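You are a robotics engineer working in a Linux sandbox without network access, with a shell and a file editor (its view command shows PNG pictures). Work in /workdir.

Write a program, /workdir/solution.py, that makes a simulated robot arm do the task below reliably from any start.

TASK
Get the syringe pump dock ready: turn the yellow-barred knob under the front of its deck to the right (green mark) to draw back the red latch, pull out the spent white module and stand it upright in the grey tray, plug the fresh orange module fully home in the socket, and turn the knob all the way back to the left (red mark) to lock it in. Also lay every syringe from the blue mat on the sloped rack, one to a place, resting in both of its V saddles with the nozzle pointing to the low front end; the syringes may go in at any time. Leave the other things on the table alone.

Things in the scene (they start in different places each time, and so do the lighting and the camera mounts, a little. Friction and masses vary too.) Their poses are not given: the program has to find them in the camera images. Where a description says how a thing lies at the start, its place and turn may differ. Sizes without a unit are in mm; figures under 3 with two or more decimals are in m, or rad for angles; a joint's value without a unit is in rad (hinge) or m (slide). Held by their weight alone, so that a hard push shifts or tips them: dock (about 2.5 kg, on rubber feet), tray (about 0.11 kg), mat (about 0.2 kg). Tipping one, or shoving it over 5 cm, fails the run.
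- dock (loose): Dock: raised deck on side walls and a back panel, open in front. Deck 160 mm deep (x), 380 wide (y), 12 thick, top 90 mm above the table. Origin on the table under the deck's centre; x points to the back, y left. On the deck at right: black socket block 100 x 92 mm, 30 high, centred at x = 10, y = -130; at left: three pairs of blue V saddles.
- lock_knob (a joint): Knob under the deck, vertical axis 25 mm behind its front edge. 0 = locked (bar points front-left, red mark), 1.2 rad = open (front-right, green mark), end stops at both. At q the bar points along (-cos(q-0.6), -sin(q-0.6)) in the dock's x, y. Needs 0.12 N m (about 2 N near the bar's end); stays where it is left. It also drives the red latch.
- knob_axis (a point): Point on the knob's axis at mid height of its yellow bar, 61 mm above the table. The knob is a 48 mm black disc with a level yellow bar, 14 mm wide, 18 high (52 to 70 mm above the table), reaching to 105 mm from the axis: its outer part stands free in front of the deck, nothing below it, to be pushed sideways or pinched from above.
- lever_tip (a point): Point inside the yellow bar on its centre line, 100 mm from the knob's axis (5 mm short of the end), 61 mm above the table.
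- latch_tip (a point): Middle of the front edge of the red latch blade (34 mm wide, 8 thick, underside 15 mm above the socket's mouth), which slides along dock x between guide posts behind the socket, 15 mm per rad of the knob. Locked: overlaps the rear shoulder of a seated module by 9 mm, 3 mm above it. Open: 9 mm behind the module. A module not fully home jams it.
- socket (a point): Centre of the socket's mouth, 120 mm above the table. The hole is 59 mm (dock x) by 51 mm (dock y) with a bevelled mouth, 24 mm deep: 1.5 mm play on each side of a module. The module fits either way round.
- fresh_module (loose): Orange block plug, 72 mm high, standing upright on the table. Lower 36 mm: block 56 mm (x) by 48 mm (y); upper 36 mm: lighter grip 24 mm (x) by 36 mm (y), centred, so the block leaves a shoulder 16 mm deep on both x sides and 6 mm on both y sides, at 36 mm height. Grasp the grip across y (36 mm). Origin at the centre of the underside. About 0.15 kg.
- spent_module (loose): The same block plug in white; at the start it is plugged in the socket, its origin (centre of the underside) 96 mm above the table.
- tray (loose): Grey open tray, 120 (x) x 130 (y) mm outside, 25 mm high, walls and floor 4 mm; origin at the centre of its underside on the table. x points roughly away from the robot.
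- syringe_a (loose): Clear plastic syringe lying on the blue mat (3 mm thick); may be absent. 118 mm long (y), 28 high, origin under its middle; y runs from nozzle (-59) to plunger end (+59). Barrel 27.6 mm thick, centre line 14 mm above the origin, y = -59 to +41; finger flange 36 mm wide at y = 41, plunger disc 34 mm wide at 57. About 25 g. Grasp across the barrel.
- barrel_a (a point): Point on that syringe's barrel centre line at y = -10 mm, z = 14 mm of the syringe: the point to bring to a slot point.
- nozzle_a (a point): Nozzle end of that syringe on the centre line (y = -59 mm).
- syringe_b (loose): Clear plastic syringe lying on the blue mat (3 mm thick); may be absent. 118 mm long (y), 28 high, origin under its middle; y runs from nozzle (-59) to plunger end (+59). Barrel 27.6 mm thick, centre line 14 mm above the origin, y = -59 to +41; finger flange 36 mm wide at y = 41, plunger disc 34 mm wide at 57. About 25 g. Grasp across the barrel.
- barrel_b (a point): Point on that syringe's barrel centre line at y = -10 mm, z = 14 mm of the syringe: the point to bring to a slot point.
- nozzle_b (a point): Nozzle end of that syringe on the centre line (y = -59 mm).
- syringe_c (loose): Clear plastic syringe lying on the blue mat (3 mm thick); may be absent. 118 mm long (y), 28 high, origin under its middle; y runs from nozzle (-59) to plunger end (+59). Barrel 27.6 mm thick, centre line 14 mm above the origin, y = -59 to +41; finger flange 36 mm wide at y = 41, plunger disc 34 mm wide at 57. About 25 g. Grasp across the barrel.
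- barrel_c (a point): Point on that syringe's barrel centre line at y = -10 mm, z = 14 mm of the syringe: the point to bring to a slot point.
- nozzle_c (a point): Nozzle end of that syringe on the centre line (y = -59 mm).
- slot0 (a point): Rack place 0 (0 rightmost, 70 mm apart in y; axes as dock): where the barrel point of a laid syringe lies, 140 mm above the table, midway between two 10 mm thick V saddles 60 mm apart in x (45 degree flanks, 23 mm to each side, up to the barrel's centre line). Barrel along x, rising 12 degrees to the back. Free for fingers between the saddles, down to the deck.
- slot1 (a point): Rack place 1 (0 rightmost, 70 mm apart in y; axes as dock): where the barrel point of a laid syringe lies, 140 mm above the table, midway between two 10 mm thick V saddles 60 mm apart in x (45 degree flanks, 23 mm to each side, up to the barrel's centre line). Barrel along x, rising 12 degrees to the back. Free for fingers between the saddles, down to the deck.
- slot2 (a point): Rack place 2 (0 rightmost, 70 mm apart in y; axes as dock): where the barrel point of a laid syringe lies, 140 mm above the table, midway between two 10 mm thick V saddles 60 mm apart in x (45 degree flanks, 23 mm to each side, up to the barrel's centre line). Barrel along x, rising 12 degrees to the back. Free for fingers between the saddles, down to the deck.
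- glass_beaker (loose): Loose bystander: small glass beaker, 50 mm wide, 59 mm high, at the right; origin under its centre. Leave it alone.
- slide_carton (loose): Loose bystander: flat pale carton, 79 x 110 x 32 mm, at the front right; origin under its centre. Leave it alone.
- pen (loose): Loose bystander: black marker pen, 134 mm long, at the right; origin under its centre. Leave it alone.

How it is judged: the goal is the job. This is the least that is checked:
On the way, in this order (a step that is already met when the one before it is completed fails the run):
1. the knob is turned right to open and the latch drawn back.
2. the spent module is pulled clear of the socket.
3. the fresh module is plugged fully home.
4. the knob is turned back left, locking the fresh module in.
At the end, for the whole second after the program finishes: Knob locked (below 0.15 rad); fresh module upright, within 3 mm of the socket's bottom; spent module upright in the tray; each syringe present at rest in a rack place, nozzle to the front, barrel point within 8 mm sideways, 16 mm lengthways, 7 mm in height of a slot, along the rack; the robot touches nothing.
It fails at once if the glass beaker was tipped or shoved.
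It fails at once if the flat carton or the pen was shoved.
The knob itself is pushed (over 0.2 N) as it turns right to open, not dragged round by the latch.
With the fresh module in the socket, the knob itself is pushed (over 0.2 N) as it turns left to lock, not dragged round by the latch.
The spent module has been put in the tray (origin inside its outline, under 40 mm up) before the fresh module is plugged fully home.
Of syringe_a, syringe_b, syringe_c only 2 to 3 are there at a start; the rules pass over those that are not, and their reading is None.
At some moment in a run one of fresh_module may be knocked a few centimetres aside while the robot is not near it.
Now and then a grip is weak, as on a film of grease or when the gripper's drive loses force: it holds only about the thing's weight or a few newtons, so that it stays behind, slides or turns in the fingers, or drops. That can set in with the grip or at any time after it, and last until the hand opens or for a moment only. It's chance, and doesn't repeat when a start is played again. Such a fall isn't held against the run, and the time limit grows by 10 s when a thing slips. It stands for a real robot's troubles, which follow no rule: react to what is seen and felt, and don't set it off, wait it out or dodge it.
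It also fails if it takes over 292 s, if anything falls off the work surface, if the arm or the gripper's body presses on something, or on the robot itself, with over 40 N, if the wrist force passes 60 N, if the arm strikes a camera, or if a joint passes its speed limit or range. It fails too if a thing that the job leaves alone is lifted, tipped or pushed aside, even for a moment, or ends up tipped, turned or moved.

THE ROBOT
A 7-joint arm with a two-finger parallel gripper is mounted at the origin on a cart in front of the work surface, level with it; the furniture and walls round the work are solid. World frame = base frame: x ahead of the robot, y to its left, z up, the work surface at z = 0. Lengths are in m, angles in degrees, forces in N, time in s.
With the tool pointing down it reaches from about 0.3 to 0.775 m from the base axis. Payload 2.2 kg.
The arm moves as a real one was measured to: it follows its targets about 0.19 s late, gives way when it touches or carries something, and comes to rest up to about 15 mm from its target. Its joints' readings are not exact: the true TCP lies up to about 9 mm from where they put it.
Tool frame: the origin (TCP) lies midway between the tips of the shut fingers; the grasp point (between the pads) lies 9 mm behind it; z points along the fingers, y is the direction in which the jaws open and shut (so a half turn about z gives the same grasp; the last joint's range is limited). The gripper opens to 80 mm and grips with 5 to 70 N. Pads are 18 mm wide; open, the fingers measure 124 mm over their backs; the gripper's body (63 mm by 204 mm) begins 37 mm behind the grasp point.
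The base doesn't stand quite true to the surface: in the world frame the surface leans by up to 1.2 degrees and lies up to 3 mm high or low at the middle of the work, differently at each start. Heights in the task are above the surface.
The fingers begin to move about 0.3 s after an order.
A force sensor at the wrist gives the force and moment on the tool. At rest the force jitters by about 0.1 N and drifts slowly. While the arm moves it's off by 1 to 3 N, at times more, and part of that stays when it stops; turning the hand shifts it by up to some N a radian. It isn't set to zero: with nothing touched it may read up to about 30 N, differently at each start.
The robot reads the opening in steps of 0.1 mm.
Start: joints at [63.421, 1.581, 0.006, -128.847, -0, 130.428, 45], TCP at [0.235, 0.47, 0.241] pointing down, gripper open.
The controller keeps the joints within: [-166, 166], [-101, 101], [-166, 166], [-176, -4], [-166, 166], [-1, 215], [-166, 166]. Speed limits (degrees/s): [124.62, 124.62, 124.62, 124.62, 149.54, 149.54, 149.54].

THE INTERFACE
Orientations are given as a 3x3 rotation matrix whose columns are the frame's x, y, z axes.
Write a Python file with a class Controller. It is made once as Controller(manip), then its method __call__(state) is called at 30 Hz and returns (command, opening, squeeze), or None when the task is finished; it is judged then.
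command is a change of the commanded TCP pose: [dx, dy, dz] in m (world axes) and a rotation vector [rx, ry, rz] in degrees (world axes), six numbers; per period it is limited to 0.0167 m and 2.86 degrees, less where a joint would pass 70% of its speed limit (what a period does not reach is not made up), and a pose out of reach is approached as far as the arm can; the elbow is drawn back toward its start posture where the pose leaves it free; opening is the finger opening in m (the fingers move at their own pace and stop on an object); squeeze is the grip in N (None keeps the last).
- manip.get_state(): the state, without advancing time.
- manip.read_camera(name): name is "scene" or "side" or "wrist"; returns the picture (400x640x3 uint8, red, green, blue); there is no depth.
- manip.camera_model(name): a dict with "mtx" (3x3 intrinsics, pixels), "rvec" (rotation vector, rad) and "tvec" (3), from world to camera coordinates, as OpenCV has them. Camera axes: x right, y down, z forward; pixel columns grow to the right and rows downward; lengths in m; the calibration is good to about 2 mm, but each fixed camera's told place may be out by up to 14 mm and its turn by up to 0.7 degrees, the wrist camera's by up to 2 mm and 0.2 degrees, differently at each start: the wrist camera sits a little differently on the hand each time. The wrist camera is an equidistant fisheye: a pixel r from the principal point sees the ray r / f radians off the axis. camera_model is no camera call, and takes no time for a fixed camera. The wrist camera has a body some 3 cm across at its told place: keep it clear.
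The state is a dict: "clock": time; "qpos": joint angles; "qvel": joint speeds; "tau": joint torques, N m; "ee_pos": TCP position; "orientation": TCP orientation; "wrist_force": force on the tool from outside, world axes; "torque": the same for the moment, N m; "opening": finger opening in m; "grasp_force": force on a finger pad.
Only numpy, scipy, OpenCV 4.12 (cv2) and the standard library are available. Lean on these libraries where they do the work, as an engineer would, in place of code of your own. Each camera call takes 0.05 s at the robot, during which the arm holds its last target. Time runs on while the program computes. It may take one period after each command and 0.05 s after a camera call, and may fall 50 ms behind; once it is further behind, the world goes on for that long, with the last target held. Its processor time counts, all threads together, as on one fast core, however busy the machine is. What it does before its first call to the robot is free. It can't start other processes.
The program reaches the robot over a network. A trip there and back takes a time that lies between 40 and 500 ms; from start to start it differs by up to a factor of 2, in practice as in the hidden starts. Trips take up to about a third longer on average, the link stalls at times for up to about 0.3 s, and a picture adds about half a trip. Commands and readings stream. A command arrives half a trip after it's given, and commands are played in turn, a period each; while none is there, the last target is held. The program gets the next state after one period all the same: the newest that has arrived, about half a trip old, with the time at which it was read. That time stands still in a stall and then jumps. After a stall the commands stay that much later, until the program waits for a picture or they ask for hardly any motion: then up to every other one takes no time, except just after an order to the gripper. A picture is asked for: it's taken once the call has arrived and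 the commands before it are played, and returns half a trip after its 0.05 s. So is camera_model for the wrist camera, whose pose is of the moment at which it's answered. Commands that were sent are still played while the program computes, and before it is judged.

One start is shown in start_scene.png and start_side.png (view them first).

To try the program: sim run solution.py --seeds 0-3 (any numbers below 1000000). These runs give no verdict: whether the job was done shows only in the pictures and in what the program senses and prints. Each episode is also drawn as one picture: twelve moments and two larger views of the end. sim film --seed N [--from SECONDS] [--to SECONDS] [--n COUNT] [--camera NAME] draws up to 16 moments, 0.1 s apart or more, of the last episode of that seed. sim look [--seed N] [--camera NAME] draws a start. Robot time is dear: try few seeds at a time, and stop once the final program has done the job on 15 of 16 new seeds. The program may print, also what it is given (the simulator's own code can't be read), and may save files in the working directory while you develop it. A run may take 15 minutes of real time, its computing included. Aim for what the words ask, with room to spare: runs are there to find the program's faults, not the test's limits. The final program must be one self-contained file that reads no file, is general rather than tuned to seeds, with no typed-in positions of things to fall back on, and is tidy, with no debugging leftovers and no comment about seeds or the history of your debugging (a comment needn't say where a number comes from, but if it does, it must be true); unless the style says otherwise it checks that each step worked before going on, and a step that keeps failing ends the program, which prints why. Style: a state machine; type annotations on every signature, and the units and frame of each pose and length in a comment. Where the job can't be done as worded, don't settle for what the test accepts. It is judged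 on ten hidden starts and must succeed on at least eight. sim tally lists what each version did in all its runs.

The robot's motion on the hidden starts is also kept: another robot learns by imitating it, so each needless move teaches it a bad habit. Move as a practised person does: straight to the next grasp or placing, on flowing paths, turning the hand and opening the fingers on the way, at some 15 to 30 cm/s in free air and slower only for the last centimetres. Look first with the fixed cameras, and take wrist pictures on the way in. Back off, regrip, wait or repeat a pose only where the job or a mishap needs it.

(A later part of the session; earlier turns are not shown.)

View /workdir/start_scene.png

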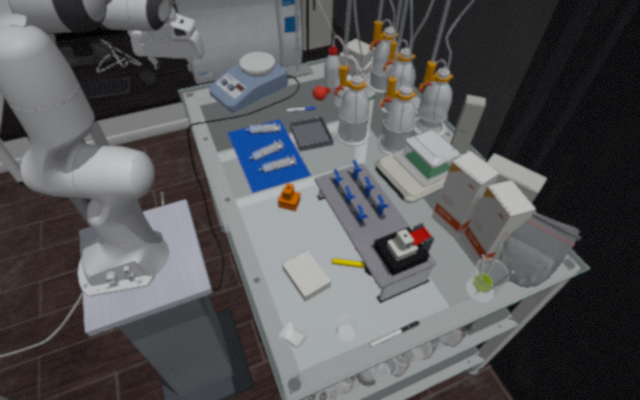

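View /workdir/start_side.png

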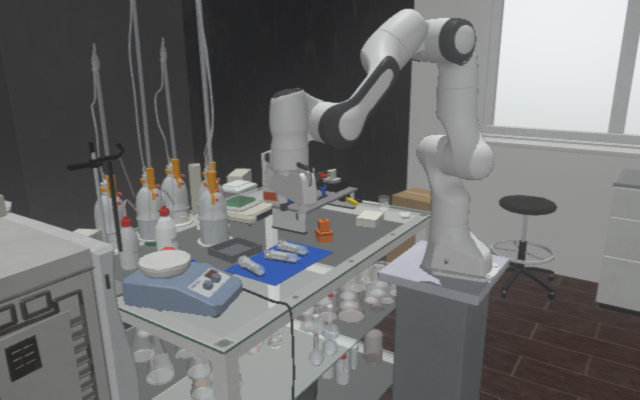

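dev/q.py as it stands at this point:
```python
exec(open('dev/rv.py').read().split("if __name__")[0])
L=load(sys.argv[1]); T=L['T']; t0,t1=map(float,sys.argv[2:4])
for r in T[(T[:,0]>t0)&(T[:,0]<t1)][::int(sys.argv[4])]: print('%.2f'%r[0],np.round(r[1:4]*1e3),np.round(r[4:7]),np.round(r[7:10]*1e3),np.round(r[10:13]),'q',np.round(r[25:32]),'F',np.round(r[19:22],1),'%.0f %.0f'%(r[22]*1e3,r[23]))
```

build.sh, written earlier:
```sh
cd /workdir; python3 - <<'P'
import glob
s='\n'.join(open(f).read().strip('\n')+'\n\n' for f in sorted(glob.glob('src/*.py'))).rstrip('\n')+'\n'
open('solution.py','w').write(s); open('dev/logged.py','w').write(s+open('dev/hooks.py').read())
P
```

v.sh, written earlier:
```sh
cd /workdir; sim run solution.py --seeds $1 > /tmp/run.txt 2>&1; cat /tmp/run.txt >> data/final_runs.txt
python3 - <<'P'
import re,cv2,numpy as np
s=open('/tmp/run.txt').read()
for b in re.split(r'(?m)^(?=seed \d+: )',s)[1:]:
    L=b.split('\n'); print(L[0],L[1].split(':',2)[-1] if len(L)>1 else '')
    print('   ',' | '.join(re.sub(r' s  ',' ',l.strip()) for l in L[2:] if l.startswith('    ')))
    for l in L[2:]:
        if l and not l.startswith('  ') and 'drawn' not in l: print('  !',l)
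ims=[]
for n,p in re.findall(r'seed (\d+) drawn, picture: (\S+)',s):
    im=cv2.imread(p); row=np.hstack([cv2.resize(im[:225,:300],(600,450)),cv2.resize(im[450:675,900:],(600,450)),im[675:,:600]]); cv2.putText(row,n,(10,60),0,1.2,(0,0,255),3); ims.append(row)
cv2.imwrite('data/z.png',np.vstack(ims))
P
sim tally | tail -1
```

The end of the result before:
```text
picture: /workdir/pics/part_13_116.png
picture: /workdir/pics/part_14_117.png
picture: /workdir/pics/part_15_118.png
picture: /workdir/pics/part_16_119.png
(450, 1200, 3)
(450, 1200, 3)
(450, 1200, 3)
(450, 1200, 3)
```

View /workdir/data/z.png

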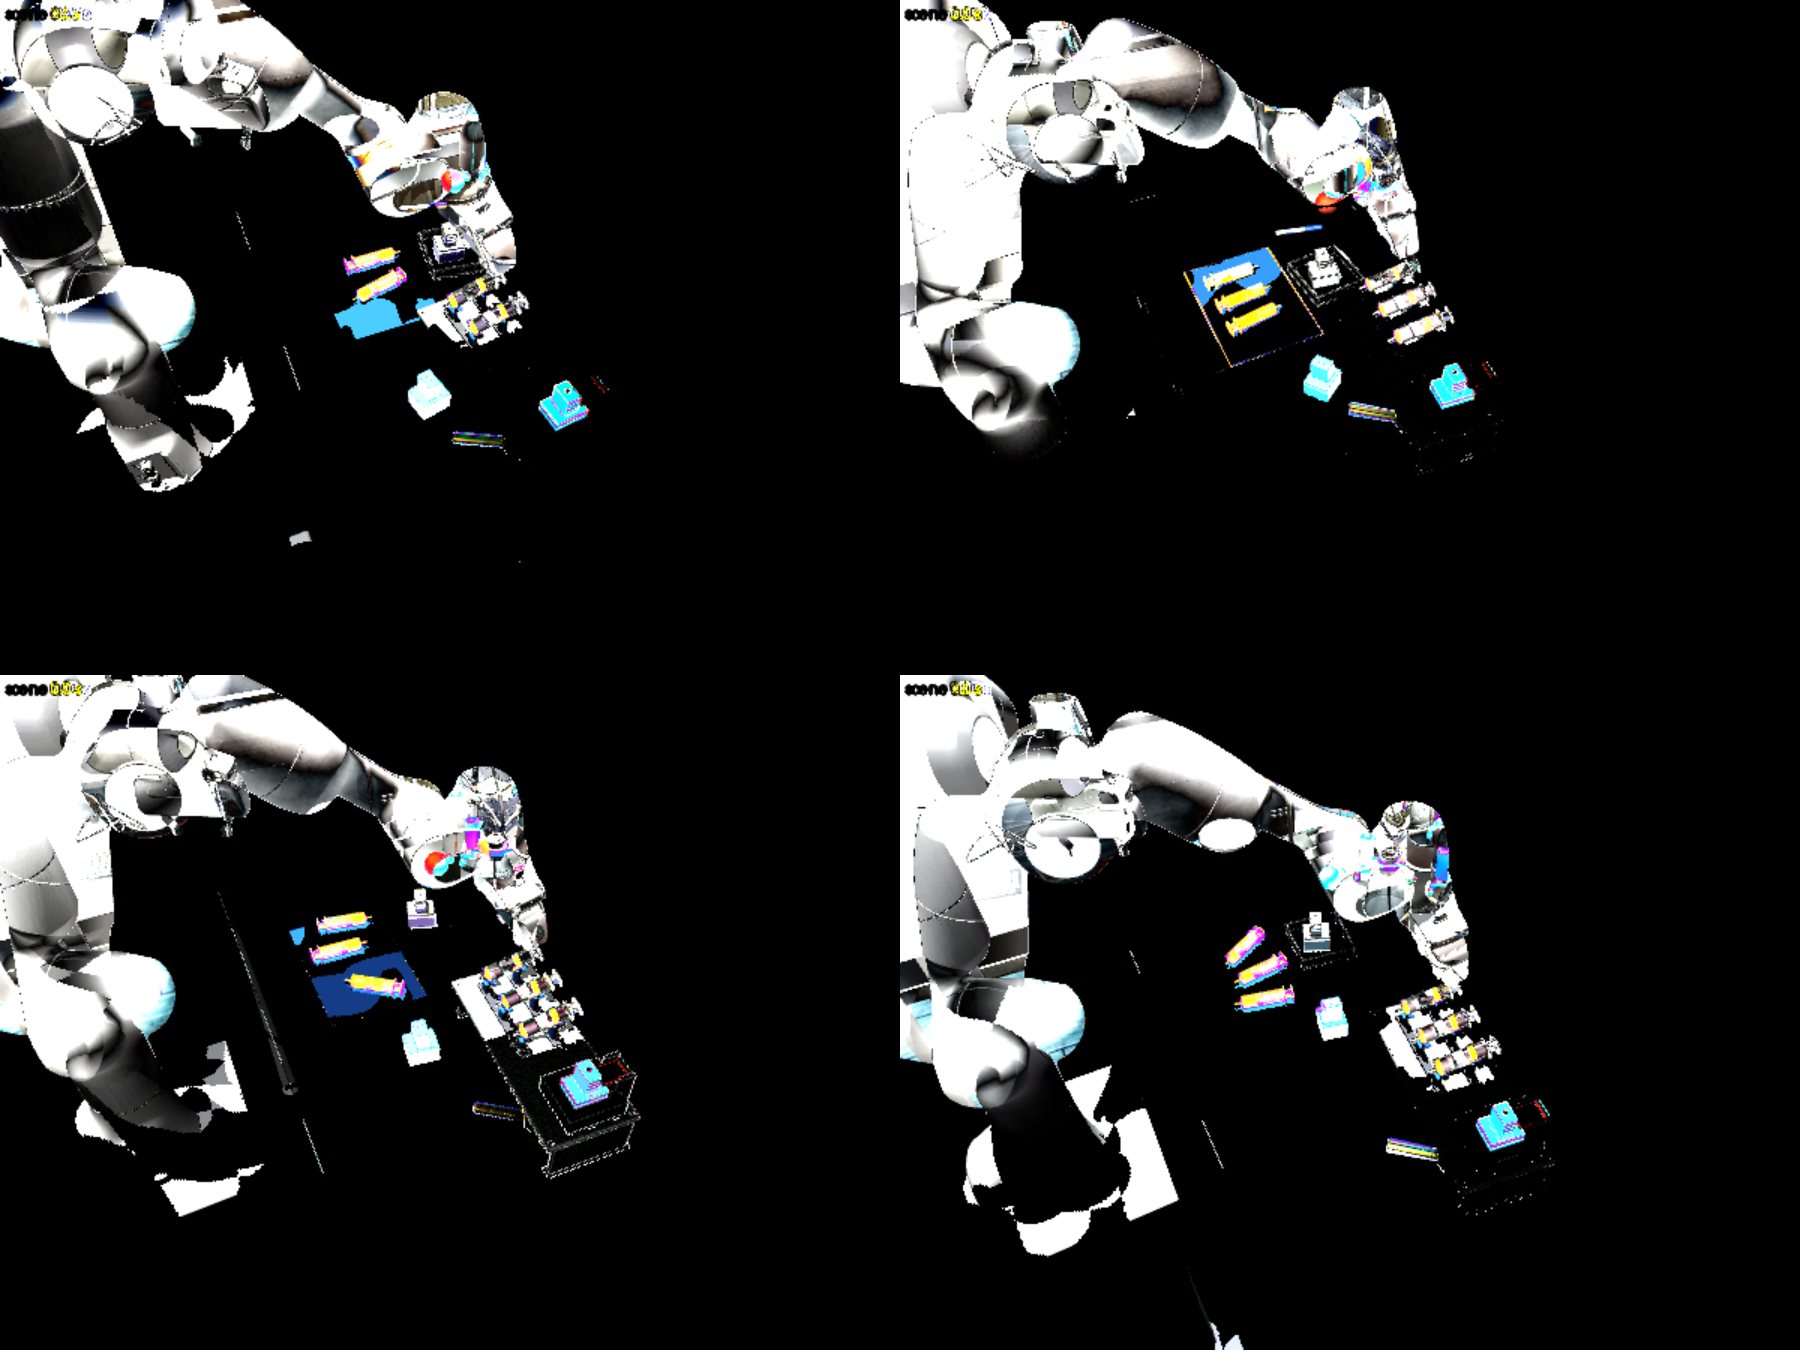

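```bash
cd /workdir && python3 - <<'E'
import re,cv2,numpy as np
out=[]
for p in re.findall(r'(/\S+\.png)',open('/tmp/f.txt').read()):
    im=cv2.imread(p); r=[]
    for a in (im[:,:600],im[:,600:]):
        f=a.astype(float); w=np.clip(np.minimum(f[...,1],f[...,2])-f[...,0]-25,0,60)*(np.abs(f[...,1]-f[...,2])<45); w[:240]=0; w[:,400:]=0
        n,lab,st,_=cv2.connectedComponentsWithStats((w>0).astype(np.uint8)); k=1+st[1:,4].argmax(); y,x=np.nonzero(lab==k); ww=w[y,x]
        c=np.cov(x,y,aweights=ww); r.append((np.average(x,weights=ww),np.average(y,weights=ww),np.degrees(.5*np.arctan2(2*c[0,1],c[0,0]-c[1,1])),np.ptp(x)))
    print(np.round(r,2).tolist())
E
echo "syringes 99 99" > dev/inject; echo 100 > dev/limit; sh build.sh; md5sum solution.py; sim run dev/logged.py --seeds 117 | grep -v drawn; echo "none 0 0" > dev/inject; sim tally | tail -2
```

```text
[[318.85, 292.76, 4.79, 34.0], [318.84, 292.32, 5.81, 34.0]]
[[314.46, 275.11, 9.33, 31.0], [314.86, 274.04, 12.07, 31.0]]
[[332.22, 290.54, 10.43, 34.0], [332.56, 290.42, 10.92, 33.0]]
[[341.26, 316.64, 10.5, 34.0], [341.55, 315.17, 13.67, 33.0]]
336022d36c1fcd3e8cd32d5948ce1826  solution.py
seed 117: ran (45.14 s, 0.72 s of it while the program computed)
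  peaks (forces smoothed over 0.04 s; joint_speed as a share of its limit): {'wrist_N': 2.45, 'joint_speed': 0.44}
  printed:
      0.0 s  SURVEY
      4.3 s  PICK_SYRINGE
     10.3 s  LAY_SYRINGE
           syringe 3 [ 0.69 -0.56  1.36  0.17 -1.16  0.28] knob 0.06
     16.6 s  PICK_SYRINGE
     23.6 s  LAY_SYRINGE
           syringe 2 [  1.14  -0.41   1.28 -12.73  -1.13   0.08] knob 0.06
     29.6 s  PICK_SYRINGE
     35.9 s  LAY_SYRINGE
           syringe 1 [ 0.49 -0.41  2.27  0.75 -0.69  0.23] knob 0.06
     42.3 s  INSPECT
           syringe 1 [ 0.57 -0.55  2.61  0.8  -0.7   0.1 ] knob 0.06
           syringe 2 [  1.49   0.12   2.33 -12.99  -0.82   0.46] knob 0.06
           syringe 3 [ 1.07  0.6   2.64 -0.03 -0.49  0.48] knob 0.06
     43.7 s  DONE
    log /workdir/data/run_225873471_6081.pkl
1 run
version 16, dev/logged.py: 5 runs, on seeds 102,104,106-107,117; peak wrist force 11 N, highest fall 0 mm, largest shift of a thing to be left alone 2 mm
version 17, solution.py as it stands: 12 runs, on seeds 108-119; peak wrist force 12 N, highest fall 0 mm, largest shift of a thing to be left alone 4 mm
```

```bash
cd /workdir && export OMP_NUM_THREADS=1; python3 dev/rv.py 225873471 | grep -v DOCK | head -24; python3 dev/q.py 225873471 8.2 11 3| cut -c1-82,112-;echo; python3 dev/q.py 225873471 21.3 24.4 3| cut -c1-82,112-; echo; python3 dev/q.py 225873471 34 36.6 3| cut -c1-82,112-
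```

```text
0 t=0.0 qv=0 TRAY 0.68 [596.48 241.03  -0.06] [ 3.68 -0.01  0.04] d [ 2.54  0.84 -0.02  0.04 -0.01  3.66]
0 t=0.0 qv=0 FRESH 0.85 [460.34 -24.6   -0.3 ] [36.56 -0.04  0.11] d [-1.66 -0.04 -0.3   0.12 -0.04  6.53]
0 t=0.0 qv=0 SYRINGE 0.83 [411.76 191.76  16.92] [-171.21   -0.01    0.02] d [ -3.05   3.5   -0.08   0.02  -0.01 -12.59]
2 t=8.6 qv=4 SYRINGE 0.94 [433.49 338.77  24.88] [-176.97    0.29   -0.21] d [ 6.6   2.31  4.24  0.33 -1.02  1.55]
3 t=14.9 qv=6 SYRINGE 0.93 [626.98 -83.32 195.95] [ -5.47 -12.9    1.27] d [ 0.42 -1.01  0.14  0.21 -0.28  0.14]
4 t=16.6 qv=3 SYRINGE 0.90 [643.87 -84.2  146.61] [ -5.83 -13.91   0.34] d [-0.75  0.41 -0.79  0.22 -0.94  0.23]
5 t=21.3 qv=5 SYRINGE 0.94 [433.44 263.63  23.04] [-174.62    0.6    -0.73] d [ 5.93  1.42  3.18 -0.24 -0.74  1.6 ]
6 t=27.9 qv=5 SYRINGE 0.86 [635.93 -11.92 195.57] [ -4.96 -12.7  -12.  ] d [ 0.65 -0.28  0.03  0.03 -0.71  0.25]
7 t=29.6 qv=3 SYRINGE 0.88 [652.26 -13.85 147.36] [ -5.91 -14.03 -12.52] d [-0.7  -0.01 -0.72 -0.04 -1.08 -0.09]
8 t=34.0 qv=4 SYRINGE 0.95 [432.91 195.49  22.52] [-170.83    0.66    0.05] d [ 5.57  0.28  3.39  0.43 -0.7   0.38]
9 t=40.4 qv=2 SYRINGE 0.91 [645.4   56.07 195.99] [ -5.24 -13.63   1.16] d [ 0.87 -0.91 -0.03  0.28 -0.64  0.22]
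10 t=42.3 qv=1 SYRINGE 0.89 [659.06  56.47 148.64] [ -5.94 -13.81   1.15] d [-0.59 -0.33 -0.44  0.43 -0.76  0.15]
11 t=43.7 qv=1 SYRINGE 0.88 [654.08 -13.4  148.84] [ -5.64 -13.99 -12.72] d [ 0.37  0.28  1.14 -0.25  0.27  0.41]
trip 0 slow ticks [(0.0, 0.72), (3.9, 0.36), (16.4, 0.15), (29.5, 0.12), (43.5, 0.09)]
8.22 [443. 341.  77.] [181.   1.   0.] [437. 337.  85.] [179.   1.  -0.] q [  24.   -89.] F [ 1.9  6.5 -0.2] 48 0
8.33 [443. 341.  77.] [181.   1.   0.] [438. 338.  80.] [180.   1.  -0.] q [  25.   -90.] F [ 2.3  5.8 -0.1] 48 0
8.43 [443. 341.  76.] [182.   1.   0.] [440. 337.  79.] [181.   1.   0.] q [  25.   -90.] F [-0.1 -0.   0.1] 48 0
8.68 [442. 341.  72.] [182.   1.   0.] [441. 338.  79.] [181.   1.   0.] q [  26.   -90.] F [-0.1 -0.   0.4] 48 0
8.78 [440. 340.  63.] [182.   1.   0.] [441. 338.  79.] [181.   1.   0.] q [  26.   -91.] F [-0.2 -0.   0.4] 48 0
8.88 [438. 339.  52.] [183.   0.   0.] [441. 339.  78.] [181.   1.   0.] q [  26.   -91.] F [-0.1  0.1  0.6] 48 0
8.97 [437. 339.  42.] [183.   0.   0.] [440. 339.  74.] [182.   1.   0.] q [  27.   -91.] F [-0.3  0.4  0.9] 48 0
9.07 [437. 339.  31.] [183.   0.   0.] [439. 339.  67.] [182.   1.   0.] q [  27.   -92.] F [-0.4  0.1  1.2] 48 0
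9.18 [437. 339.  26.] [183.   0.   0.] [437. 338.  56.] [183.   1.   0.] q [  27.   -92.] F [-0.1  0.1  1. ] 48 0
9.28 [437. 339.  23.] [183.   0.   0.] [436. 337.  45.] [183.   0.   0.] q [  28.   -93.] F [0.3 0.9 0.3] 48 0
9.38 [438. 339.  19.] [183.   0.   0.] [436. 337.  35.] [183.   0.   0.] q [  28.   -93.] F [-0.7  0.1 -0.5] 48 0
9.47 [438. 339.  16.] [183.   0.   0.] [437. 337.  28.] [183.   0.   0.] q [  29.   -93.] F [-0.8  0.7 -0.6] 48 0
9.57 [438. 339.  16.] [183.   0.   0.] [437. 338.  24.] [183.   0.   0.] q [  29.   -93.] F [-0.1  0.4 -0.2] 48 0
9.67 [438. 339.  16.] [183.   0.   0.] [438. 339.  21.] [183.   0.   0.] q [  29.   -93.] F [-0.2 -0.   0.2] 48 0
9.77 [438. 339.  16.] [183.   0.   0.] [438. 340.  19.] [183.   0.   0.] q [  30.   -93.] F [-0.3 -0.2  0. ] 48 0
9.88 [438. 339.  16.] [183.   0.   0.] [438. 340.  18.] [183.   0.   0.] q [  30.   -93.] F [-0.3 -0.1  0.2] 48 0
9.97 [438. 339.  16.] [183.   0.   0.] [439. 340.  18.] [183.   0.   0.] q [  30.   -94.] F [-0.2 -0.1  0.2] 44 0
10.07 [438. 339.  16.] [183.   0.   0.] [439. 340.  18.] [183.   0.   0.] q [  30..  -94.] F [-0.3 -0.1  0.2] 35 0
10.18 [438. 339.  16.] [183.   0.   0.] [439. 340.  18.] [183.   0.   0.] q [  31..  -94.] F [-0.3 -0.1  0.3] 27 25
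10.28 [438. 339.  16.] [183.   0.   0.] [439. 340.  18.] [183.   0.   0.] q [  31..  -94.] F [-0.5 -0.4  1.4] 27 25
10.38 [437. 339.  21.] [183.   0.   0.] [439. 340.  18.] [183.   0.  -0.] q [  31..  -94.] F [-0.7 -0.4  2. ] 27 25
10.47 [437. 339.  31.] [183.   0.   0.] [439. 340.  18.] [183.   0.  -0.] q [  31..  -95.] F [-0.6 -0.5  2.1] 27 25
10.57 [437. 338.  43.] [183.   0.   0.] [439. 340.  18.] [183.   0.  -0.] q [  31..  -95.] F [-0.6 -0.3  1.2] 27 25
10.68 [439. 335.  56.] [181.   0.   0.] [440. 341.  19.] [183.   0.  -0.] q [  32..  -95.] F [-0.3 -0.3 -0.7] 27 25
10.78 [442. 328.  70.] [178.  -0.   0.] [443. 343.  25.] [183.   1.  -1.] q [  32..  -95.] F [ 0.2 -0.2 -0.8] 27 25
10.88 [447. 317.  84.] [173.  -0.   0.] [446. 343.  34.] [182.   1.  -1.] q [  32..  -95.] F [ 0.4  0.6 -0.3] 27 25
10.97 [453. 304.  95.] [168.  -1.   0.] [450. 340.  48.] [181.   1.  -1.] q [  32..  -95.] F [-0.5  0.7 -0.7] 27 25

21.33 [441. 276.  75.] [184.   1.  12.] [440. 274.  77.] [183.   1.  12.] q [  23..  -84.] F [-0.2  0.2  0.5] 48 0
21.43 [439. 274.  68.] [184.   1.  12.] [440. 275.  77.] [183.   1.  12.] q [  24..  -84.] F [-0.3  0.1  0.6] 48 0
21.53 [437. 271.  58.] [185.   1.  12.] [441. 275.  77.] [183.   1.  12.] q [  24..  -84.] F [-0.4  0.3  0.7] 48 0
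21.63 [437. 269.  48.] [185.   1.  12.] [442. 275.  77.] [184.   1.  12.] q [  24..  -85.] F [-0.4  0.1  1.1] 48 0
21.73 [437. 266.  38.] [185.   1.  12.] [442. 274.  72.] [184.   1.  12.] q [  25..  -85.] F [-0.3  0.2  1.4] 48 0
21.83 [437. 265.  30.] [185.   1.  12.] [440. 272.  64.] [185.   1.  12.] q [  26..  -85.] F [ 0.2 -0.3  0.7] 48 0
21.93 [437. 264.  26.] [185.   1.  12.] [439. 269.  53.] [185.   1.  12.] q [  26..  -86.] F [0.  0.  0.3] 48 0
22.03 [437. 263.  23.] [185.   1.  12.] [437. 267.  42.] [185.   1.  12.] q [  27..  -86.] F [-0.5 -0.1  0.1] 48 0
22.06 [438. 263.  20.] [185.   1.  12.] [437. 266.  40.] [185.   0.  12.] q [  27..  -86.] F [-0.6 -0.2  0. ] 48 0
22.23 [438. 262.  17.] [185.   1.  12.] [436. 264.  28.] [185.   0.  12.] q [  28..  -86.] F [-0.3 -0.5 -0.1] 48 0
22.33 [438. 262.  17.] [185.   1.  12.] [435. 263.  25.] [185.   0.  12.] q [  28..  -86.] F [-0.2 -0.2  0.4] 48 0
22.43 [438. 262.  17.] [185.   1.  12.] [436. 263.  24.] [185.   0.  12.] q [  29..  -86.] F [-0.2 -0.2  0.4] 48 0
22.53 [438. 262.  17.] [185.   1.  12.] [436. 263.  22.] [185.   1.  12.] q [  30..  -86.] F [-0.3 -0.   0.3] 48 0
22.63 [438. 262.  17.] [185.   1.  12.] [437. 262.  21.] [185.   1.  12.] q [  30..  -86.] F [-0.3  0.1  0.4] 48 0
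22.73 [438. 262.  17.] [185.   1.  12.] [437. 262.  21.] [186.   1.  12.] q [  30..  -86.] F [-0.3  0.1  0.5] 48 0
22.83 [438. 262.  17.] [185.   1.  12.] [438. 262.  21.] [186.   1.  12.] q [  31..  -86.] F [-0.   0.1  0.7] 48 0
22.93 [438. 262.  17.] [185.   1.  12.] [438. 261.  20.] [186.   1.  12.] q [  31..  -86.] F [-0.1 -0.1  0.6] 48 0
23.04 [438. 262.  17.] [185.   1.  12.] [438. 261.  20.] [186.   1.  12.] q [  31..  -86.] F [-0.7 -0.3  2.3] 48 1
23.13 [438. 262.  17.] [185.   1.  12.] [438. 261.  20.] [186.   1.  12.] q [  32..  -87.] F [-1.  -0.5  2.9] 48 1
23.23 [438. 262.  17.] [185.   1.  12.] [438. 261.  20.] [186.   1.  12.] q [  32..  -87.] F [-0.8 -0.4  2.7] 48 1
23.33 [438. 262.  17.] [185.   1.  12.] [438. 262.  20.] [186.   1.  12.] q [  32..  -87.] F [-0.5 -0.1  1.7] 45 0
23.43 [438. 262.  17.] [185.   1.  12.] [438. 262.  19.] [186.   1.  12.] q [  33..  -87.] F [-0.1  0.1  0.7] 36 0
23.53 [438. 262.  17.] [185.   1.  12.] [438. 262.  19.] [186.   1.  12.] q [  33..  -87.] F [-0.3  0.1  1.1] 27 25
23.62 [438. 262.  18.] [185.   1.  12.] [438. 262.  19.] [186.   1.  12.] q [  33..  -88.] F [-0.6 -0.1  1.9] 27 25
23.73 [438. 262.  23.] [185.   1.  12.] [438. 262.  19.] [186.   1.  12.] q [  34..  -88.] F [-0.3  0.   0.9] 27 25
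23.83 [437. 262.  33.] [185.   1.  12.] [438. 262.  19.] [186.   1.  12.] q [  34..  -88.] F [-0.3  0.   0.9] 27 25
23.93 [437. 262.  45.] [185.   1.  12.] [438. 262.  19.] [186.   1.  12.] q [  34..  -88.] F [-0.3 -0.   0.5] 27 25
24.04 [438. 260.  61.] [184.   1.  12.] [438. 262.  19.] [186.   1.  12.] q [  34..  -89.] F [-0.3 -0.1  0.3] 27 25
24.13 [439. 257.  80.] [182.   0.  12.] [440. 263.  22.] [186.   1.  12.] q [  35..  -89.] F [-0.5 -0.2 -0.3] 27 25
24.23 [440. 251.  98.] [177.   0.  12.] [443. 265.  30.] [185.   1.  12.] q [  35..  -89.] F [-0.2  0.4 -0.7] 27 25
24.33 [443. 243. 114.] [172.  -0.  11.] [446. 264.  44.] [184.   1.  12.] q [  35..  -90.] F [-0.1  0.2 -0.6] 27 25

34.06 [441. 197.  74.] [189.   1.   0.] [438. 195.  76.] [188.   1.  -0.] q [  12.. -113.] F [ 0.1 -0.2  0.4] 48 0
34.16 [440. 197.  67.] [189.   1.   0.] [438. 195.  76.] [188.   1.  -0.] q [  12.. -113.] F [ 0.2 -0.2  0.9] 48 0
34.26 [438. 196.  57.] [189.   1.   0.] [439. 196.  76.] [188.   1.   0.] q [  12.. -113.] F [ 0.2 -0.2  1. ] 48 0
34.28 [437. 196.  46.] [189.   1.   0.] [439. 196.  76.] [188.   1.   0.] q [  12.. -113.] F [ 0.2 -0.1  1.1] 48 0
34.46 [437. 196.  35.] [189.   1.   0.] [439. 196.  71.] [189.   1.  -0.] q [  13.. -113.] F [0.4 0.4 1.3] 48 0
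34.54 [437. 196.  27.] [189.   1.   0.] [438. 196.  65.] [189.   1.  -0.] q [  14.. -113.] F [0.4 0.7 1.6] 48 0
34.54 [437. 196.  23.] [189.   1.   0.] [438. 196.  65.] [189.   1.  -0.] q [  14.. -113.] F [0.4 0.7 1.6] 48 0
34.76 [437. 196.  19.] [189.   1.   0.] [435. 195.  45.] [189.   1.  -0.] q [  15.. -113.] F [0.5 0.6 0.9] 48 0
34.87 [437. 196.  16.] [189.   1.   0.] [434. 195.  37.] [189.   0.  -0.] q [  15.. -113.] F [ 0.1  0.1 -0.3] 48 0
34.96 [437. 196.  14.] [189.   1.   0.] [434. 195.  33.] [189.   0.  -0.] q [  16.. -113.] F [ 0.4 -0.3  0.2] 48 0
35.07 [437. 196.  14.] [189.   1.   0.] [435. 195.  28.] [189.   0.  -0.] q [  16.. -113.] F [ 0.7 -0.3  0.8] 48 0
35.16 [437. 196.  14.] [189.   1.   0.] [436. 195.  25.] [189.   1.  -0.] q [  17.. -113.] F [0.4 0.  0.5] 48 0
35.27 [437. 196.  14.] [189.   1.   0.] [437. 196.  22.] [189.   1.  -0.] q [  17.. -113.] F [0.  0.1 0.6] 48 0
35.36 [437. 196.  14.] [189.   1.   0.] [437. 196.  19.] [189.   1.  -0.] q [  18.. -113.] F [ 0.2 -0.   0.6] 48 0
35.46 [437. 196.  14.] [189.   1.   0.] [438. 197.  16.] [189.   1.   0.] q [  18.. -113.] F [ 0.2 -0.5  0.8] 48 0
35.56 [437. 196.  14.] [189.   1.   0.] [438. 197.  13.] [189.   1.   0.] q [  18.. -113.] F [ 0.1 -0.4  0.9] 47 0
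35.66 [437. 196.  14.] [189.   1.   0.] [438. 197.  12.] [189.   1.   0.] q [  19.. -113.] F [0.1 0.  0.8] 39 0
35.76 [437. 196.  14.] [189.   1.   0.] [438. 197.  11.] [189.   1.   0.] q [  19.. -113.] F [0.1 0.1 0.9] 29 0
35.86 [437. 196.  14.] [189.   1.   0.] [438. 197.  11.] [189.   1.   0.] q [  19.. -113.] F [0.1 0.1 1. ] 27 25
35.97 [437. 196.  17.] [189.   1.   0.] [439. 197.  11.] [190.   1.   0.] q [  19.. -113.] F [0.  0.1 1.2] 27 25
36.06 [437. 196.  25.] [189.   1.   0.] [439. 197.  11.] [190.   1.   0.] q [  19.. -113.] F [0.  0.1 1.2] 27 25
36.16 [437. 196.  36.] [189.   1.   0.] [439. 197.  11.] [190.   1.   0.] q [  19.. -113.] F [-0.   0.1  1.4] 27 25
36.26 [436. 196.  52.] [188.   1.   0.] [439. 197.  11.] [190.   1.   0.] q [  19.. -113.] F [-0.1  0.2  1.4] 27 25
36.37 [436. 194.  70.] [186.   0.   0.] [439. 197.  12.] [190.   1.   0.] q [  19.. -114.] F [0.  0.1 1.1] 27 25
36.46 [435. 191.  88.] [182.   0.   0.] [440. 197.  13.] [190.   1.   0.] q [  19.. -114.] F [0.1 0.  0.4] 27 25
36.57 [434. 187. 106.] [177.  -0.   0.] [443. 198.  19.] [189.   1.   0.] q [  19.. -114.] F [ 0.   0.1 -0.6] 27 25
```

```bash
cd /workdir && md5sum solution.py && sh dev/v.sh 120-123
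```

View /workdir/data/z.png

```text
336022d36c1fcd3e8cd32d5948ce1826  solution.py
seed 120: ran (73.53 s, 1.82 s of it while the program computed)  12.34, 'joint_speed': 0.43}
    0.0 SURVEY | 4.9 OPEN_KNOB | 7.8 PICK_SPENT | 11.7 STOW_SPENT | 18.6 PICK_FRESH | 23.4 PLUG_FRESH | 31.0 LOCK_KNOB | 36.1 PICK_SYRINGE | 40.8 LAY_SYRINGE | 45.2 PICK_SYRINGE | 52.3 LAY_SYRINGE | 58.2 PICK_SYRINGE | 64.6 LAY_SYRINGE | 70.5 INSPECT | 71.9 DONE
seed 121: ran (68.53 s, 1.11 s of it while the program computed)  10.84, 'joint_speed': 0.45}
    0.0 SURVEY | 4.6 OPEN_KNOB | 7.5 PICK_SPENT | 11.2 STOW_SPENT | 18.0 PICK_FRESH | 24.0 PLUG_FRESH | 30.9 LOCK_KNOB | 35.9 PICK_SYRINGE | 40.8 LAY_SYRINGE | 45.5 PICK_SYRINGE | 50.2 LAY_SYRINGE | 54.3 PICK_SYRINGE | 60.8 LAY_SYRINGE | 65.4 INSPECT | 66.8 DONE
seed 122: ran (60.38 s, 1.0 s of it while the program computed)  10.52, 'joint_speed': 0.52}
    0.0 SURVEY | 4.7 OPEN_KNOB | 7.8 PICK_SPENT | 11.7 STOW_SPENT | 18.7 PICK_FRESH | 23.6 PLUG_FRESH | 31.4 LOCK_KNOB | 36.4 PICK_SYRINGE | 41.4 LAY_SYRINGE | 45.9 PICK_SYRINGE | 51.5 LAY_SYRINGE | 57.1 INSPECT | 58.6 DONE
seed 123: ran (75.04 s, 0.86 s of it while the program computed)  9.75, 'joint_speed': 0.4}
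    0.0 SURVEY | 4.4 OPEN_KNOB | 7.6 PICK_SPENT | 11.4 STOW_SPENT | 18.5 PICK_FRESH | 23.6 PLUG_FRESH | 31.1 LOCK_KNOB | 36.1 PICK_SYRINGE | 41.5 LAY_SYRINGE | 46.5 PICK_SYRINGE | 53.7 LAY_SYRINGE | 60.2 PICK_SYRINGE | 66.5 LAY_SYRINGE | 72.1 INSPECT | 73.6 DONE
  ! 4 run
version 17, solution.py as it stands: 16 runs, on seeds 108-123; peak wrist force 12 N, highest fall 0 mm, largest shift of a thing to be left alone 4 mm
```

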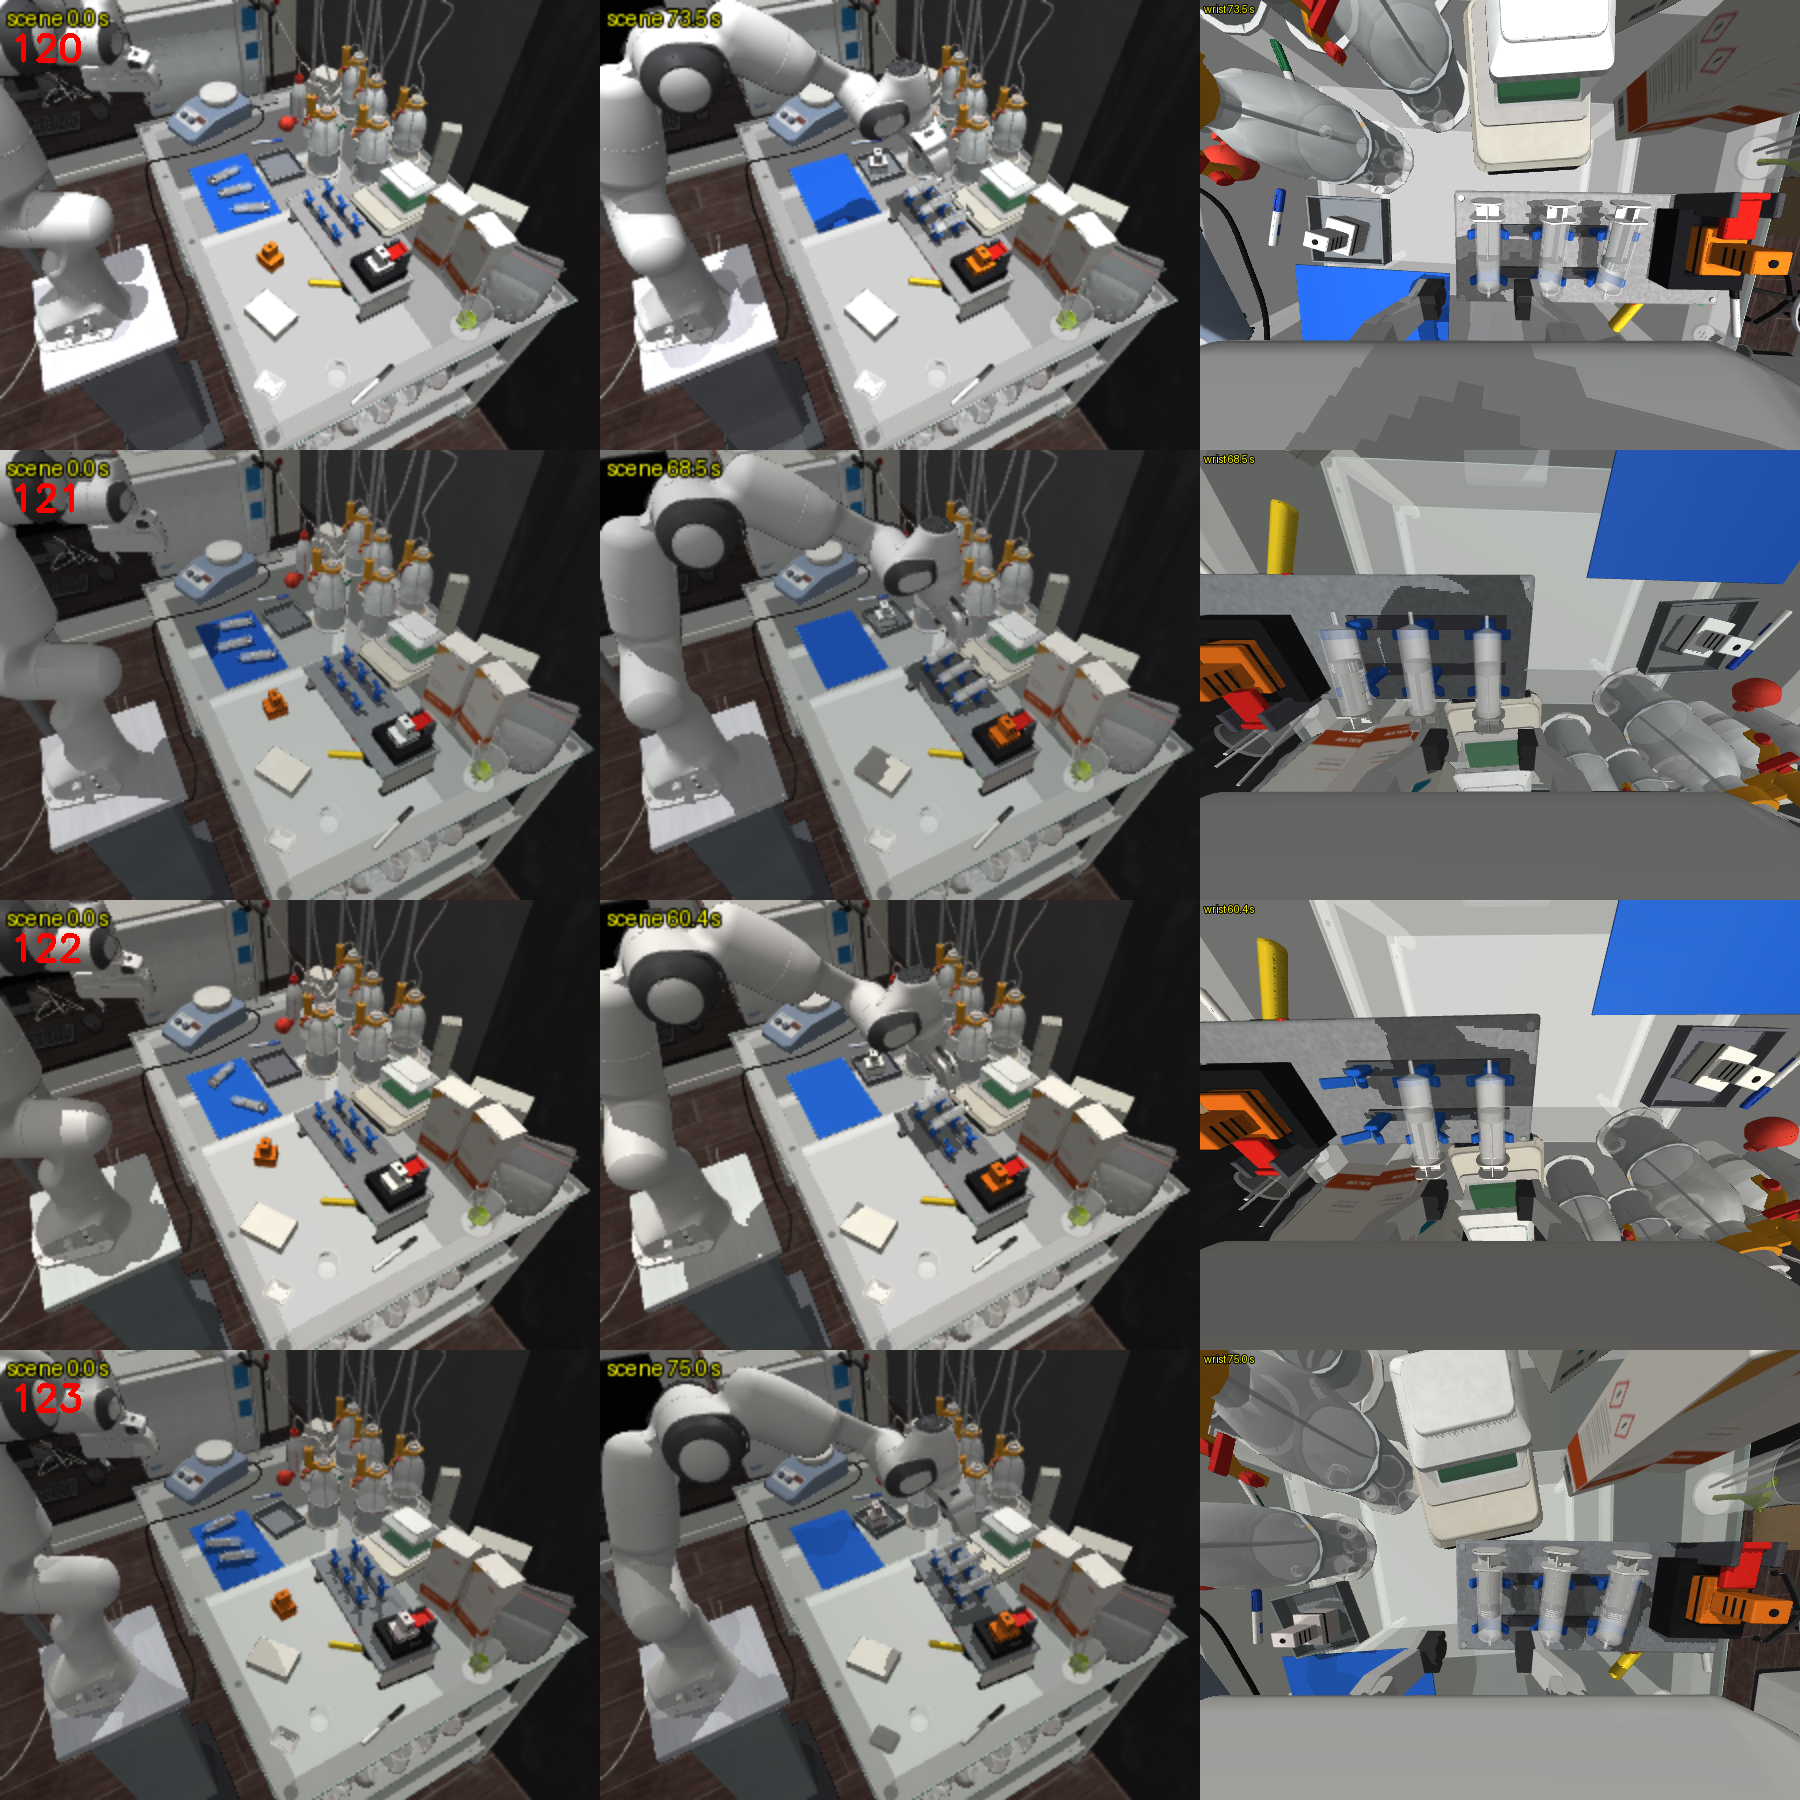

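```bash
cd /workdir && for s in 120 121 122 123; do sim film --seed $s --n 2 --camera scene | tail -1; done > /tmp/f.txt; python3 - <<'E'
import re,cv2,numpy as np
out=[]
for p in re.findall(r'(/\S+\.png)',open('/tmp/f.txt').read()):
    im=cv2.imread(p); a,b=im[:,:600],im[:,600:]
    d=np.clip(cv2.absdiff(a,b).astype(int)*5,0,255).astype(np.uint8); out.append(cv2.resize(d,(800,600)))
cv2.imwrite('data/z.png',np.vstack([np.hstack(out[:2]),np.hstack(out[2:])]))
E
sim tally; pyflakes solution.py; wc -l solution.py; grep -c "slipped" data/final_runs.txt
```

View /workdir/data/z.png

```text
versions 1-5: 6 runs
version 6, dev/logged.py: 3 runs, on seeds 2-4; peak wrist force 12 N, highest fall 1 mm, largest shift of a thing to be left alone 12 mm
version 7, dev/logged.py: 3 runs, on seeds 3,16,28; peak wrist force 12 N, highest fall 0 mm, largest shift of a thing to be left alone 0 mm
version 8, dev/logged.py: 2 runs, on seeds 5-6; peak wrist force 15 N, highest fall 29 mm, largest shift of a thing to be left alone 6 mm
version 9, dev/logged.py: 2 runs, on seeds 7,19; peak wrist force 11 N, highest fall 100 mm, largest shift of a thing to be left alone 13 mm
version 10, dev/logged.py: 3 runs, on seeds 8-9,19; peak wrist force 30 N, highest fall 104 mm, largest shift of a thing to be left alone 3 mm
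version 11, dev/logged.py: 4 runs, on seeds 10-12,14; peak wrist force 24 N, highest fall 106 mm, largest shift of a thing to be left alone 17 mm
version 12, solution.py: 4 runs, on seeds 100-103; peak wrist force 13 N, highest fall 0 mm, largest shift of a thing to be left alone 0 mm
version 13, dev/logged.py: 2 runs, on seeds 102-103; peak wrist force 10 N, highest fall 0 mm, largest shift of a thing to be left alone 0 mm
version 14, solution.py: 4 runs, on seeds 104-107; peak wrist force 11 N, highest fall 0 mm, largest shift of a thing to be left alone 1 mm
version 15, dev/logged.py: 2 runs, on seeds 106-107; peak wrist force 9 N, highest fall 0 mm, largest shift of a thing to be left alone 0 mm
version 16, dev/logged.py: 5 runs, on seeds 102,104,106-107,117; peak wrist force 11 N, highest fall 0 mm, largest shift of a thing to be left alone 2 mm
version 17, solution.py as it stands: 16 runs, on seeds 108-123; peak wrist force 12 N, highest fall 0 mm, largest shift of a thing to be left alone 4 mm
1974 solution.py
1
```

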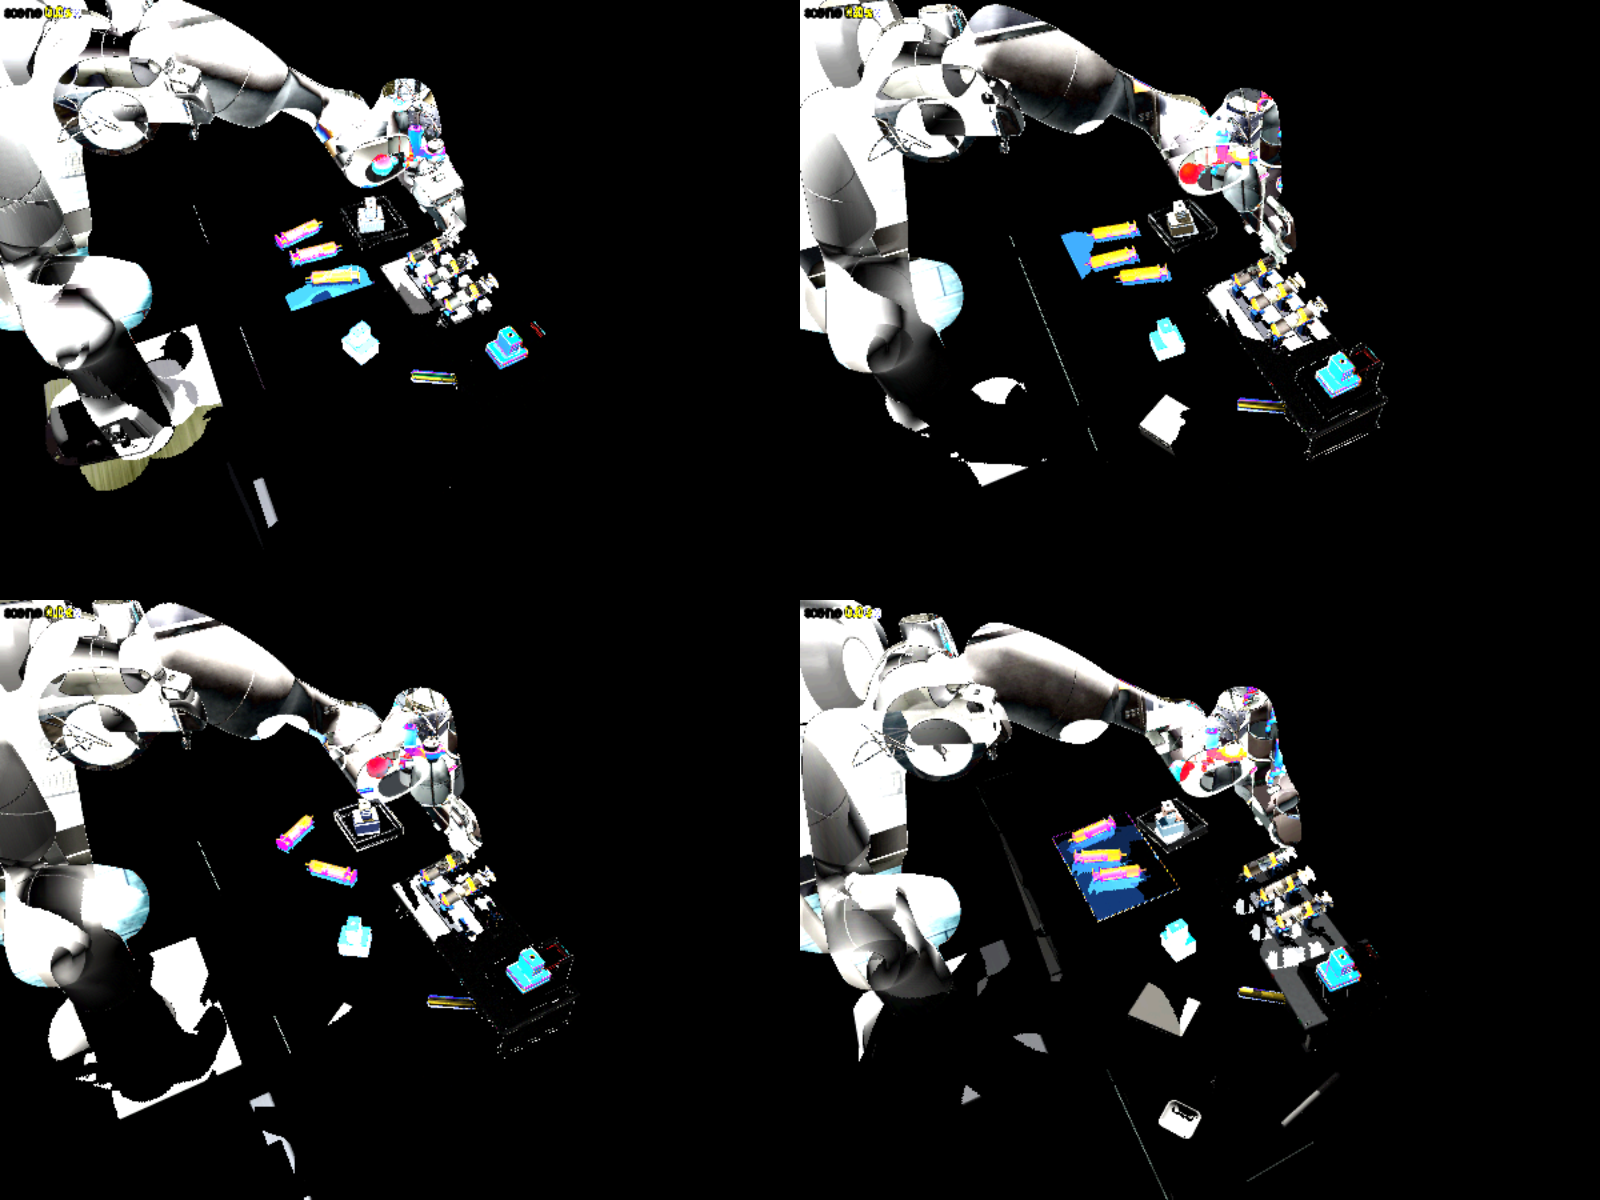

